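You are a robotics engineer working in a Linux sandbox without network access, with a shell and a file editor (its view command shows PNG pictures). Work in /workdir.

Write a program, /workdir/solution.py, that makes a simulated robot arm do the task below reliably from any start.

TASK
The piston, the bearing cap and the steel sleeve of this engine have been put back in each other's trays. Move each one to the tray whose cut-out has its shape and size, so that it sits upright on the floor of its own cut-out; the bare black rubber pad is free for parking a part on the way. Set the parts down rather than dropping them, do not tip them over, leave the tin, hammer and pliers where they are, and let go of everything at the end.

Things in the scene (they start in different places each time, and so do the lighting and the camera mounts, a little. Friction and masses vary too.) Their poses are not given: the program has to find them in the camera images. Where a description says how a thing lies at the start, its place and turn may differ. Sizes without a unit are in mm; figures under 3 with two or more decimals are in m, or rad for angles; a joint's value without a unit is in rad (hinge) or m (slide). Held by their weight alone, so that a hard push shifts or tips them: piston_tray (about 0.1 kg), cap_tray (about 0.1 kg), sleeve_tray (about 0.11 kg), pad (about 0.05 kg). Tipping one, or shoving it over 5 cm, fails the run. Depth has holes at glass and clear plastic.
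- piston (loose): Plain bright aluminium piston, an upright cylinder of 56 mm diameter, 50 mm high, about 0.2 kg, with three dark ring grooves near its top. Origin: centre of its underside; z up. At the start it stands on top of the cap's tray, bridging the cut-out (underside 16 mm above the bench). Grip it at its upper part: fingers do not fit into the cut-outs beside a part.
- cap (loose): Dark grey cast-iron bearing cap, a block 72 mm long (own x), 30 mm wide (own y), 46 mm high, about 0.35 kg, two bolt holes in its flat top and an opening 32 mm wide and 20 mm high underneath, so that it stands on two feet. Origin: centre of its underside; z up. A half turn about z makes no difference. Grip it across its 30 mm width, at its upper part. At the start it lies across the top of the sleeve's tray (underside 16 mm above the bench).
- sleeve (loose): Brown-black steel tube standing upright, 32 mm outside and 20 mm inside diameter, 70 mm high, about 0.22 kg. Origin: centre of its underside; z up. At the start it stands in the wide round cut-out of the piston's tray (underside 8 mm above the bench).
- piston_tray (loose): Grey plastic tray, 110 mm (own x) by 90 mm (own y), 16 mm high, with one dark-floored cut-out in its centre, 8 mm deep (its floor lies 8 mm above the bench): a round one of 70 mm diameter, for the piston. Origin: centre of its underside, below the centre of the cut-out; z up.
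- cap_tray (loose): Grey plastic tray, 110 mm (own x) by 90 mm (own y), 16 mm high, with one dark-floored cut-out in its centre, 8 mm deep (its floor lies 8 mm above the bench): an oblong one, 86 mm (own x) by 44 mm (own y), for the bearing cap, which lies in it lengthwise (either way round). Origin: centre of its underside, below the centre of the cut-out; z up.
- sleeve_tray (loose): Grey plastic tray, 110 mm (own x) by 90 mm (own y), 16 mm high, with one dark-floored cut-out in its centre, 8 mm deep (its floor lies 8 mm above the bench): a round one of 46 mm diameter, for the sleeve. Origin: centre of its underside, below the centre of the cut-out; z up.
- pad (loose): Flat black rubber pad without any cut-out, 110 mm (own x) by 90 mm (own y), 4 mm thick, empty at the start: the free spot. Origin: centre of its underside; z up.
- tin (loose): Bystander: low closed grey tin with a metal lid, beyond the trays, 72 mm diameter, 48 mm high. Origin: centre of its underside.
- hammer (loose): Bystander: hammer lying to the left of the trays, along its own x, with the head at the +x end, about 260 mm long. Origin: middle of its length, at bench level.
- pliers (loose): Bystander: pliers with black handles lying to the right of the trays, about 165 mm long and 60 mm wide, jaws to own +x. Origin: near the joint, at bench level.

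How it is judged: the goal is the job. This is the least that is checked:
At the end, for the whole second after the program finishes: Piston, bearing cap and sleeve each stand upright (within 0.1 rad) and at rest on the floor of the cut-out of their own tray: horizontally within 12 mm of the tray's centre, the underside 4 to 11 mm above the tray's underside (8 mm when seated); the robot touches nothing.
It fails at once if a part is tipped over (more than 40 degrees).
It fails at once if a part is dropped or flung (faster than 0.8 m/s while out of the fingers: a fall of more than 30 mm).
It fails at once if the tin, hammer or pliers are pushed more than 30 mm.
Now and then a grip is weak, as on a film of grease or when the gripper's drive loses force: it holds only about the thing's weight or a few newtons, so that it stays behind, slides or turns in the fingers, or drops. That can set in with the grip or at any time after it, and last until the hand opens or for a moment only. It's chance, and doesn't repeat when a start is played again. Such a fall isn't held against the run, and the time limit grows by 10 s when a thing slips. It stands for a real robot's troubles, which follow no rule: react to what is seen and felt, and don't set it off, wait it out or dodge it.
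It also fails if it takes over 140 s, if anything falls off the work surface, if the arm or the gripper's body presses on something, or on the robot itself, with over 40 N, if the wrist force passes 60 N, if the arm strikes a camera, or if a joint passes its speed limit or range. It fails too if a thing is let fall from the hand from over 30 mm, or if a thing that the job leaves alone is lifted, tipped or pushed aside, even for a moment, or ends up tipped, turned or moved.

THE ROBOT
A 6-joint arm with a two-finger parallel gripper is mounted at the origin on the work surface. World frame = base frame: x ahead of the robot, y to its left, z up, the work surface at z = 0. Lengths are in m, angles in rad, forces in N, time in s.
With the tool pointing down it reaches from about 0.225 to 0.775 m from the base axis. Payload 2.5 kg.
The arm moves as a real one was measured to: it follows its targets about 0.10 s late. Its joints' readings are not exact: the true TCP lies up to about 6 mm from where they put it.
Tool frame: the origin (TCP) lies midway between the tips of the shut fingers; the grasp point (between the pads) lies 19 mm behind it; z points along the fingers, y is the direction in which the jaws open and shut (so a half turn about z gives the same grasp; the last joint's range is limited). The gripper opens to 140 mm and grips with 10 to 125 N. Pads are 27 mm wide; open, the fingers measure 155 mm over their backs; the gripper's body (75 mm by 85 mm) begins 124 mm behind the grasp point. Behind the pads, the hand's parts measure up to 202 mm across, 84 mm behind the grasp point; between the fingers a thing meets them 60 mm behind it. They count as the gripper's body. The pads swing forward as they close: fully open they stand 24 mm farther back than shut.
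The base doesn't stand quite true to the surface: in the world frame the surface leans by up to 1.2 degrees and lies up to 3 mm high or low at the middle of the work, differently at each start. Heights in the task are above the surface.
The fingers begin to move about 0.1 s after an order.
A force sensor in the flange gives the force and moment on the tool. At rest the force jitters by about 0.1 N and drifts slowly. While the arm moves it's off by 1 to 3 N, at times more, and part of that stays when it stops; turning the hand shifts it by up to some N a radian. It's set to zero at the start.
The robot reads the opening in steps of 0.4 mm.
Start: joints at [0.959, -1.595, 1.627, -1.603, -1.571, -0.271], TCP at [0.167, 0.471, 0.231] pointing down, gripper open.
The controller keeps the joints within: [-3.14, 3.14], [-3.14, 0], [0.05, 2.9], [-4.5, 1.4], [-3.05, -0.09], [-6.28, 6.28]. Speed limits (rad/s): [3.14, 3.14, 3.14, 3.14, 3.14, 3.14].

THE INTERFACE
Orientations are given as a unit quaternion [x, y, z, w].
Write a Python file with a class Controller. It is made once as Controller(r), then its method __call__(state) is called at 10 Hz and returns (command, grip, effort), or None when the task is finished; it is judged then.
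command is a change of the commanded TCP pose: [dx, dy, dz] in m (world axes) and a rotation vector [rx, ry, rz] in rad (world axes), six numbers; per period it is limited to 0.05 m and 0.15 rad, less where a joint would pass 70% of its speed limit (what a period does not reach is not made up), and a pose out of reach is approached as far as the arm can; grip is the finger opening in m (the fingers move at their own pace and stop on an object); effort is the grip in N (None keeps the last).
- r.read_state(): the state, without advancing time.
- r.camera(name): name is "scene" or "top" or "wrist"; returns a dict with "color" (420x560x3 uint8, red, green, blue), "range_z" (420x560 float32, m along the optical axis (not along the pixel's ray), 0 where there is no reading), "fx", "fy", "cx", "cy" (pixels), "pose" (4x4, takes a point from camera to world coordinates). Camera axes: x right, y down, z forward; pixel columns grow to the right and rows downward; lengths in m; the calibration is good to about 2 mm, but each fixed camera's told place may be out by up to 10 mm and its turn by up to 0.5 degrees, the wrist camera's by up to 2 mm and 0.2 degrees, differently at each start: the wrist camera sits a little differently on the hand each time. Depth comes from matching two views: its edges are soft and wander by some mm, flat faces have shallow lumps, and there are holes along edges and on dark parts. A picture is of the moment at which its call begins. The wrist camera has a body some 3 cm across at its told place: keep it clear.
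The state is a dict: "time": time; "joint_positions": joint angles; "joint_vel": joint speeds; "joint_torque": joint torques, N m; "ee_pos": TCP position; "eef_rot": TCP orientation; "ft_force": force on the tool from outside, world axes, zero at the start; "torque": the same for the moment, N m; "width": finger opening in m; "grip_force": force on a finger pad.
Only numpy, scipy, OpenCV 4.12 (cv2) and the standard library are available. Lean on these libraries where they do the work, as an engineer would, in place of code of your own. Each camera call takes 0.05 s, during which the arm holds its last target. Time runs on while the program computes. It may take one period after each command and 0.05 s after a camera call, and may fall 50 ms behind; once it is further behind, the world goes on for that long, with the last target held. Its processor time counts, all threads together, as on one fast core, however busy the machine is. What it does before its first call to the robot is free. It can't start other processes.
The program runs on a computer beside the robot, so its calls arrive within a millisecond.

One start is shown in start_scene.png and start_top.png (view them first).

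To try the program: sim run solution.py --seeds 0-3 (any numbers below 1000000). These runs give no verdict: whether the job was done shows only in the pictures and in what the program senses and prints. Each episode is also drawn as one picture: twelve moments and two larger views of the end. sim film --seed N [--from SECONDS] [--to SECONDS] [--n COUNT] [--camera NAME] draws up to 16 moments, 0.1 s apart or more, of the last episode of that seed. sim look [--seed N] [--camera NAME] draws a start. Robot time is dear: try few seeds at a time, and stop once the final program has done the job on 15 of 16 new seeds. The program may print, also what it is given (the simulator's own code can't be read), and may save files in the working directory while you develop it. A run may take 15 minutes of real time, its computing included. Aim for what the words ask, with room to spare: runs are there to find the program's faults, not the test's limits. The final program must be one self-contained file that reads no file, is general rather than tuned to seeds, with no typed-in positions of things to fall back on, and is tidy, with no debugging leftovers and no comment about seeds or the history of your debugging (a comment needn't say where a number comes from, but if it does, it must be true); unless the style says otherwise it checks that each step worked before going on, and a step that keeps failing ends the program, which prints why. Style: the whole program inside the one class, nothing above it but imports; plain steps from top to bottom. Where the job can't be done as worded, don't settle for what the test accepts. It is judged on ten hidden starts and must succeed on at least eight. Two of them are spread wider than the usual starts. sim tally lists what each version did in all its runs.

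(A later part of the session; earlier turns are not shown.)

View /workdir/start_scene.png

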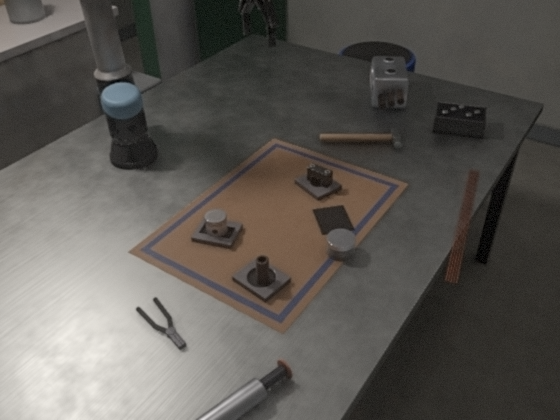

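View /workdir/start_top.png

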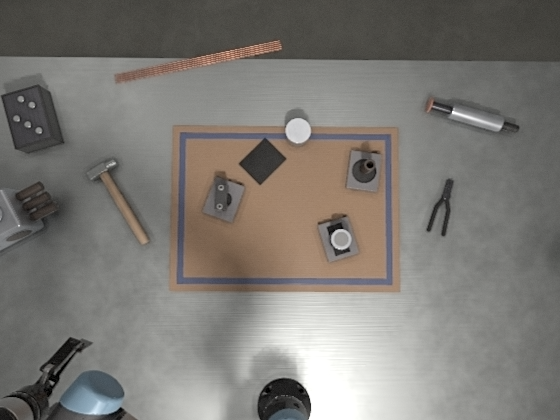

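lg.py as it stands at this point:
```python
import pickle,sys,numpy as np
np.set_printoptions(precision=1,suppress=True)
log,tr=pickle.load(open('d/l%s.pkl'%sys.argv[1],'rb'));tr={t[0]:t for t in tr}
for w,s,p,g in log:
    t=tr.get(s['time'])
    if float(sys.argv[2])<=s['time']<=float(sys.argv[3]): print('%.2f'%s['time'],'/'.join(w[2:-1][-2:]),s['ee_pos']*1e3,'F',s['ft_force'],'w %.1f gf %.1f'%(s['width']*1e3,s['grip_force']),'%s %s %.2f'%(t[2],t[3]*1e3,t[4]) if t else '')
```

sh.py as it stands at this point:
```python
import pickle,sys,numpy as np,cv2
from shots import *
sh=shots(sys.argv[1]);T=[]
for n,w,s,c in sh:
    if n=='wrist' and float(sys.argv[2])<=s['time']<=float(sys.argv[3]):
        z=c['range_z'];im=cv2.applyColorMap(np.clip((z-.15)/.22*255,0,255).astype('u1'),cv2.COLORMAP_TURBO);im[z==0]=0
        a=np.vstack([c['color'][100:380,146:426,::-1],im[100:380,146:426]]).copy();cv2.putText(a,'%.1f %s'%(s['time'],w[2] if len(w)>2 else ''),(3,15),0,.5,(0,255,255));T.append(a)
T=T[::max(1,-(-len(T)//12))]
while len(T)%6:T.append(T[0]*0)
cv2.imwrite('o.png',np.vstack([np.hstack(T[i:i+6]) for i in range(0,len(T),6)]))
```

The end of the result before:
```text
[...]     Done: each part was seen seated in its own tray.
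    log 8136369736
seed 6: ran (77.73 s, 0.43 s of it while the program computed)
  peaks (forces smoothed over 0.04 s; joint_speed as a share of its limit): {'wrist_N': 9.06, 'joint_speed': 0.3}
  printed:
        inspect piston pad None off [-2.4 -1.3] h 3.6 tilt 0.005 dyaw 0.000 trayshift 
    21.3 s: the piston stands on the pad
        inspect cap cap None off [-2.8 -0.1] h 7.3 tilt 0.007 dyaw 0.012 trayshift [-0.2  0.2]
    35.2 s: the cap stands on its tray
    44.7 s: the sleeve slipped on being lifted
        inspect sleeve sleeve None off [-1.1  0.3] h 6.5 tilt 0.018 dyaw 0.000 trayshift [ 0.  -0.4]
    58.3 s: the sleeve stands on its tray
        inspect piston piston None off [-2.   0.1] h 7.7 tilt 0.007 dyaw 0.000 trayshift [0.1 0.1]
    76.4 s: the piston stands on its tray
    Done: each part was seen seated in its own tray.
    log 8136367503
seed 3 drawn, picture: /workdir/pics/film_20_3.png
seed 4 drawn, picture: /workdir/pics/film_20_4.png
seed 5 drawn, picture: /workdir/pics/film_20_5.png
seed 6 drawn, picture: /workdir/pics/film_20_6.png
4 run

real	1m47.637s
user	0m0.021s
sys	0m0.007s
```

```bash
cd /workdir; python3 lg.py 8136367503 40 44.5; python3 lg.py 8136367503 27 34; cat > ts.py <<'E'
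import pickle,sys,numpy as np,glob
np.set_printoptions(precision=2,suppress=True)
for f in sorted(glob.glob('d/l%s*'%(sys.argv[1] if sys.argv[1:] else ''))):
    log,tr=pickle.load(open(f,'rb'));G=[];print(f)
    for t in tr:
        if not G or t[0]-G[-1][-1][0]>4: G.append([])
        G[-1].append(t)
    for g in G:
        a=np.array([[t[3][0]*1e3,t[3][2]*1e3,t[4]] for t in g]);print('  ',g[0][1],len(g),'miss',sum(not t[2] for t in g),'first',a[0],'med',np.median(a,0),'dev',abs(a-a[0]).max(0))
E
python3 ts.py; python3 sh.py 8136367503 25 56
```

View /workdir/o.png

```text
40.08 set_fingers/wait [ 391.4 -181.5   49.8] F [ 2.9 -4.8  0.3] w 46.5 gf 0.0 
40.18 set_fingers/wait [ 391.4 -181.5   49.8] F [ 2.9 -4.8  0.5] w 39.7 gf 0.0 
40.28 set_fingers/wait [ 391.4 -181.5   49.8] F [ 2.7 -4.1  1.2] w 32.5 gf 1.0 
40.38 set_fingers/wait [ 391.5 -181.6   50. ] F [ 2.2 -3.7  4.9] w 30.2 gf 38.9 
40.48 set_fingers/wait [ 391.5 -181.6   50. ] F [ 2.9 -4.8  2.6] w 29.5 gf 29.8 
40.58 set_fingers/wait [ 391.5 -181.6   49.9] F [ 3.2 -4.9  0.7] w 30.6 gf 7.0 
40.68 pick_up/move [ 391.4 -181.6   49.8] F [ 3.  -5.1  0.7] w 30.6 gf 5.7 True [ -0.5   0.  -29.1] -0.00
40.83 pick_up/move [ 391.4 -181.6   50. ] F [ 2.9 -4.9 -0.4] w 30.6 gf 5.6 True [ -0.1   0.  -28.9] 0.00
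40.98 pick_up/move [ 391.3 -181.5   51.4] F [ 3.1 -5.4 -0.7] w 30.6 gf 5.5 True [ -0.4   0.  -27.6] 0.00
41.13 pick_up/move [ 391.3 -181.5   54.4] F [ 3.1 -5.3 -1.5] w 30.6 gf 5.1 True [ -0.4   0.  -24.6] -0.00
41.28 pick_up/set_down [ 391.3 -181.5   58.6] F [ 2.7 -5.5 -1.4] w 30.6 gf 4.7 True [ -0.    0.  -20.3] -0.01
41.43 pick_up/set_down [ 391.5 -181.6   62.2] F [ 2.6 -5.2 -0.5] w 30.6 gf 5.6 
41.53 pick_up/set_down [ 391.4 -181.6   61.8] F [ 2.7 -5.2  0. ] w 30.6 gf 5.7 
41.63 pick_up/set_down [ 391.4 -181.6   61. ] F [ 2.6 -5.1  0.2] w 30.6 gf 5.9 
41.73 pick_up/set_down [ 391.4 -181.6   60.2] F [ 2.9 -5.   0.5] w 30.6 gf 6.0 
41.83 pick_up/set_down [ 391.4 -181.6   59.6] F [ 2.9 -5.2  0.7] w 30.6 gf 6.1 
41.93 pick_up/set_down [ 391.4 -181.6   59.1] F [ 2.5 -4.9  0.5] w 30.6 gf 6.1 
42.03 pick_up/set_down [ 391.4 -181.6   58.6] F [ 2.8 -5.   0.4] w 30.6 gf 6.2 
42.13 pick_up/set_down [ 391.4 -181.6   58.1] F [ 2.6 -4.9  0.7] w 30.6 gf 6.3 
42.23 pick_up/set_down [ 391.4 -181.6   57.6] F [ 2.5 -4.9  0.7] w 30.6 gf 6.3 
42.33 pick_up/set_down [ 391.4 -181.6   57.1] F [ 2.8 -5.   0.7] w 30.6 gf 6.4 
42.43 pick_up/set_down [ 391.4 -181.6   56.6] F [ 2.9 -5.1  0.7] w 30.6 gf 5.7 
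42.53 pick_up/set_down [ 391.4 -181.6   56.1] F [ 2.9 -5.1  0.5] w 30.6 gf 5.7 
42.63 pick_up/set_down [ 391.4 -181.6   55.6] F [ 3.1 -5.2  0.7] w 30.6 gf 5.7 
42.73 pick_up/set_down [ 391.4 -181.6   55.1] F [ 3.4 -5.   0.6] w 30.6 gf 5.7 
42.83 pick_up/set_down [ 391.4 -181.6   54.6] F [ 3.2 -4.9  0.5] w 30.6 gf 5.7 
42.93 set_fingers/wait [ 391.4 -181.6   54.1] F [ 3.1 -5.3  0.9] w 30.6 gf 5.7 
43.03 set_fingers/wait [ 391.4 -181.6   53.7] F [ 3.2 -5.1  0.9] w 30.6 gf 5.7 
43.13 set_fingers/wait [ 391.4 -181.6   53.6] F [ 3.1 -5.1  1.1] w 30.6 gf 5.7 
43.23 set_fingers/wait [ 391.6 -181.7   53.8] F [ 3.5 -4.8  3.3] w 29.1 gf 39.5 
43.33 set_fingers/wait [ 391.4 -181.5   53.6] F [ 3.3 -5.   0.4] w 32.5 gf 0.0 
43.43 set_fingers/wait [ 391.4 -181.5   53.6] F [ 3.1 -5.   0.5] w 39.3 gf 0.0 
43.53 set_fingers/wait [ 391.4 -181.5   53.6] F [ 3.1 -5.   0.3] w 46.5 gf 0.0 
43.63 set_fingers/wait [ 391.4 -181.5   53.6] F [ 3.2 -5.1  0.4] w 53.3 gf 0.0 
43.73 set_fingers/wait [ 391.4 -181.5   53.6] F [ 3.2 -5.2  0.5] w 60.1 gf 0.0 
43.83 set_fingers/wait [ 391.4 -181.5   53.6] F [ 3.1 -4.8  0.5] w 66.9 gf 0.0 
43.93 let_go/move [ 391.4 -181.5   53.6] F [ 3.3 -4.8  0.6] w 66.9 gf 0.0 
44.03 let_go/move [ 391.3 -181.4   54.2] F [ 3.2 -5.1 -0.2] w 66.9 gf 0.0 
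44.13 let_go/move [ 391.2 -181.4   57.7] F [ 2.7 -4.3 -0.3] w 66.9 gf 0.0 
44.23 let_go/move [ 391.3 -181.4   65.3] F [ 3.5 -4.8 -1.1] w 66.9 gf 0.0 
44.33 let_go/move [ 391.4 -181.5   76.4] F [ 2.1 -5.  -1.3] w 66.9 gf 0.0 
44.43 let_go/move [ 391.4 -181.6   89.3] F [ 3.1 -4.  -0.3] w 66.9 gf 0.0 
27.03 pick_up/move [ 563.  -128.4   34.3] F [ 2.6 -3.9 -1.6] w 28.4 gf 40.5 True [  1.5   0.  -27. ] -0.00
27.18 pick_up/move [ 562.8 -128.4   35.6] F [ 3.1 -4.1 -2.5] w 28.4 gf 39.1 True [  1.8   0.  -25.7] -0.00
27.33 pick_up/move [ 562.9 -128.4   38.8] F [ 2.5 -3.8 -4.3] w 28.0 gf 43.5 True [  2.   0. -23.] -0.00
27.48 pick_up/move [ 562.7 -128.3   42.8] F [ 2.8 -3.6 -5.4] w 28.0 gf 43.5 True [  1.8   0.  -23. ] -0.00
27.63 pick_up/move [ 562.7 -128.3   46.7] F [ 3.  -3.6 -4.9] w 28.0 gf 43.5 True [  2.1   0.  -23. ] -0.00
27.78 deliver/move [ 562.8 -128.3   49.3] F [ 2.3 -3.8 -4.6] w 28.0 gf 43.5 True [  1.9   0.  -23. ] -0.00
27.93 deliver/move [ 563.  -127.9   50.3] F [ 2.6 -4.2 -4.8] w 28.0 gf 43.5 True [  1.7   0.  -23. ] -0.00
28.08 deliver/move [ 564.  -125.5   50.3] F [ 2.4 -4.1 -4. ] w 28.0 gf 43.5 True [  1.7   0.  -23. ] -0.00
28.23 deliver/move [ 566.3 -119.9   50.4] F [ 1.9 -4.9 -4.9] w 28.0 gf 43.5 True [  2.2   0.  -23. ] -0.00
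28.38 deliver/move [ 570.  -111.4   50.5] F [ 2.5 -5.9 -4.3] w 28.0 gf 43.5 True [  1.9   0.  -23. ] -0.00
28.53 deliver/move [ 574.8 -100.1   50.7] F [ 1.5 -5.7 -3.9] w 28.0 gf 43.5 True [  1.9   0.  -23. ] -0.00
28.68 deliver/move [580.7 -86.4  51. ] F [ 1.3 -6.5 -5.1] w 28.0 gf 43.5 True [  1.9   0.  -23. ] -0.00
28.83 deliver/move [587.3 -70.9  51.2] F [ 2.5 -6.  -5.2] w 28.0 gf 43.5 True [  1.9   0.  -23. ] -0.00
28.98 deliver/move [594.5 -54.   51.5] F [ 1.6 -6.  -4.6] w 28.0 gf 43.5 True [  2.1   0.  -22.9] -0.00
29.13 deliver/move [602.1 -36.3  51.8] F [ 1.7 -6.3 -5.2] w 28.0 gf 43.5 True [  1.8   0.  -23. ] -0.00
29.28 deliver/move [609.7 -18.4  52.1] F [ 1.9 -6.7 -4.5] w 28.0 gf 43.6 True [  2.   0. -23.] -0.00
29.43 deliver/move [617.1  -1.   52.4] F [ 2.5 -6.6 -3.9] w 28.0 gf 43.6 True [  2.1   0.  -22.9] -0.00
29.58 deliver/move [624.1  15.4  52.7] F [ 2.7 -6.  -4.3] w 28.0 gf 43.6 True [  2.    0.  -22.9] -0.00
29.73 deliver/move [630.4  30.3  53. ] F [ 1.7 -6.4 -4.8] w 28.0 gf 43.6 True [  1.8   0.  -23. ] -0.00
29.88 deliver/move [635.8  43.   53.2] F [ 2.  -5.3 -4.5] w 28.0 gf 43.6 True [  1.8   0.  -22.9] -0.00
30.03 deliver/move [640.2  53.2  53.3] F [ 2.7 -6.1 -4.9] w 28.0 gf 43.6 True [  2.   0. -23.] -0.00
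30.18 deliver/move [643.3  60.6  53.4] F [ 2.  -5.5 -5. ] w 28.0 gf 43.6 True [  1.9   0.  -23. ] -0.00
30.33 stand_on/move [645.1  64.8  53.5] F [ 2.7 -5.8 -4.2] w 28.0 gf 43.6 True [  2.2   0.  -22.9] -0.00
30.48 stand_on/move [645.6  66.2  53.6] F [ 2.6 -5.4 -4.1] w 28.0 gf 43.6 
30.58 stand_on/set_down [645.5  66.3  53.6] F [ 2.5 -5.5 -3.8] w 28.0 gf 43.6 True [  2.    0.  -22.9] -0.00
30.73 stand_on/set_down [645.6  66.3  52.7] F [ 3.  -5.2 -3.8] w 28.0 gf 43.6 True [  2.1   0.  -22.9] -0.00
30.88 stand_on/set_down [645.4  66.3  48.8] F [ 2.8 -5.7 -3.3] w 28.0 gf 43.6 True [  1.8   0.  -23. ] -0.00
31.03 stand_on/set_down [645.4  66.2  44.9] F [ 2.8 -5.2 -3.4] w 28.0 gf 43.6 True [  1.7   0.  -23. ] -0.00
31.18 stand_on/set_down [645.4  66.2  41.7] F [ 2.6 -5.4 -3.5] w 28.0 gf 43.6 
31.28 stand_on/set_down [645.4  66.3  40. ] F [ 2.5 -5.2 -3.7] w 28.0 gf 43.6 
31.38 stand_on/set_down [645.4  66.3  38.9] F [ 2.5 -5.1 -4. ] w 28.0 gf 43.6 
31.48 stand_on/set_down [645.4  66.2  37.9] F [ 2.6 -5.1 -3.8] w 28.0 gf 43.6 
31.58 stand_on/set_down [645.4  66.3  36.9] F [ 2.2 -5.6 -4.2] w 28.0 gf 43.6 
31.68 stand_on/set_down [645.4  66.3  35.9] F [ 2.8 -5.1 -4.5] w 28.0 gf 43.6 
31.78 stand_on/set_down [645.4  66.2  34.9] F [ 2.3 -5.5 -3.9] w 28.0 gf 43.6 
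31.88 stand_on/set_down [645.4  66.3  33.9] F [ 2.5 -5.  -3.7] w 28.0 gf 43.6 
31.98 stand_on/set_down [645.4  66.3  32.9] F [ 2.4 -4.9 -4.1] w 28.0 gf 43.6 
32.08 stand_on/set_down [645.4  66.3  32. ] F [ 2.5 -5.3 -3.6] w 28.0 gf 43.6 
32.18 stand_on/set_down [645.4  66.3  31.3] F [ 2.5 -5.1 -3.7] w 28.0 gf 43.6 
32.28 stand_on/set_down [645.4  66.2  30.8] F [ 2.5 -5.4 -3.9] w 28.0 gf 43.6 
32.38 stand_on/set_down [645.4  66.3  30.3] F [ 2.6 -5.1 -3.5] w 28.0 gf 43.6 
32.48 stand_on/set_down [645.4  66.3  29.8] F [ 2.7 -5.  -3.7] w 28.0 gf 43.6 
32.58 set_fingers/wait [645.6  66.2  29.6] F [ 1.  -5.   2.1] w 28.0 gf 44.1 True [  1.5   0.  -22.9] -0.00
32.73 set_fingers/wait [645.7  66.2  29.6] F [ 0.3 -4.9  4.5] w 28.0 gf 44.4 
32.83 set_fingers/wait [645.7  66.2  29.6] F [ 0.3 -5.1  4.3] w 28.0 gf 44.3 
32.93 set_fingers/wait [645.7  66.2  29.6] F [ 0.2 -5.   4.4] w 28.0 gf 44.3 
33.03 set_fingers/wait [645.7  66.2  29.3] F [ 2.7 -5.2  0.4] w 30.6 gf 0.0 
33.13 set_fingers/wait [645.7  66.2  29.3] F [ 2.4 -5.   0.2] w 37.4 gf 0.0 
33.23 set_fingers/wait [645.7  66.2  29.3] F [ 2.4 -5.3  0.3] w 44.2 gf 0.0 
33.33 set_fingers/wait [645.7  66.2  29.3] F [ 2.6 -5.1  0.5] w 51.4 gf 0.0 
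33.43 set_fingers/wait [645.7  66.2  29.3] F [ 2.5 -5.2  0.4] w 58.2 gf 0.0 
33.53 set_fingers/wait [645.7  66.2  29.3] F [ 2.6 -5.   0.3] w 65.0 gf 0.0 
33.63 let_go/move [645.7  66.2  29.3] F [ 2.5 -5.1  0.4] w 65.0 gf 0.0 
33.73 let_go/move [645.6  66.2  29.8] F [ 2.7 -5.1  0. ] w 65.0 gf 0.0 
33.83 let_go/move [645.6  66.2  32.7] F [ 3.  -5.6 -0.5] w 65.0 gf 0.0 
33.93 let_go/move [645.6  66.2  39.5] F [ 2.9 -5.5 -0.3] w 65.0 gf 0.0 
d/l8136365856.pkl
   piston 44 miss 0 first [  0.46 -29.12  -0.  ] med [  0.38 -29.07  -0.  ] dev [0.36 0.1  0.  ]
   cap 34 miss 0 first [  0.96 -27.21  -0.  ] med [  1.08 -27.24  -0.  ] dev [0.47 0.07 0.  ]
   sleeve 45 miss 0 first [  0.56 -29.31  -0.  ] med [  0.56 -29.32   0.  ] dev [0.57 0.27 0.03]
   piston 30 miss 0 first [ -0.37 -29.38  -0.  ] med [ -0.4 -29.3  -0. ] dev [0.48 0.15 0.  ]
d/l8136367503.pkl
   piston 32 miss 0 first [  1.2  -28.77  -0.  ] med [  1.42 -28.74  -0.  ] dev [0.54 0.08 0.  ]
   cap 29 miss 0 first [  1.56 -27.    -0.  ] med [  1.88 -22.96  -0.  ] dev [0.68 4.08 0.  ]
   sleeve 5 miss 0 first [ -0.5  -29.13  -0.  ] med [ -0.37 -27.59  -0.  ] dev [0.47 8.87 0.01]
   sleeve 29 miss 0 first [  0.05 -29.21  -0.01] med [ -0.16 -29.05   0.  ] dev [0.6  0.27 0.02]
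   piston 51 miss 0 first [  0.74 -28.71  -0.  ] med [  0.95 -28.72  -0.  ] dev [0.53 0.07 0.  ]
d/l8136369736.pkl
   piston 63 miss 0 first [  0.56 -28.77  -0.  ] med [  0.62 -28.79  -0.  ] dev [0.33 0.12 0.  ]
   cap 27 miss 0 first [  1.51 -27.04  -0.  ] med [  1.4  -27.02  -0.  ] dev [0.58 0.08 0.  ]
   sleeve 33 miss 0 first [  0.32 -29.11  -0.01] med [  0.41 -29.1   -0.01] dev [0.6  0.25 0.01]
   piston 29 miss 0 first [ -0.06 -28.85  -0.  ] med [  0.15 -28.77  -0.01] dev [0.42 0.12 0.  ]
d/l8136518417.pkl
   piston 42 miss 0 first [  0.46 -28.93  -0.  ] med [  0.57 -28.86  -0.  ] dev [0.38 0.12 0.  ]
   cap 25 miss 0 first [  1.39 -27.08  -0.  ] med [  1.26 -27.05  -0.  ] dev [0.43 0.07 0.  ]
   sleeve 50 miss 0 first [  0.04 -29.35   0.  ] med [  0.04 -29.3    0.  ] dev [0.41 0.19 0.01]
   piston 28 miss 0 first [  1.13 -28.84  -0.  ] med [  1.3  -28.84  -0.  ] dev [0.37 0.06 0.  ]
```

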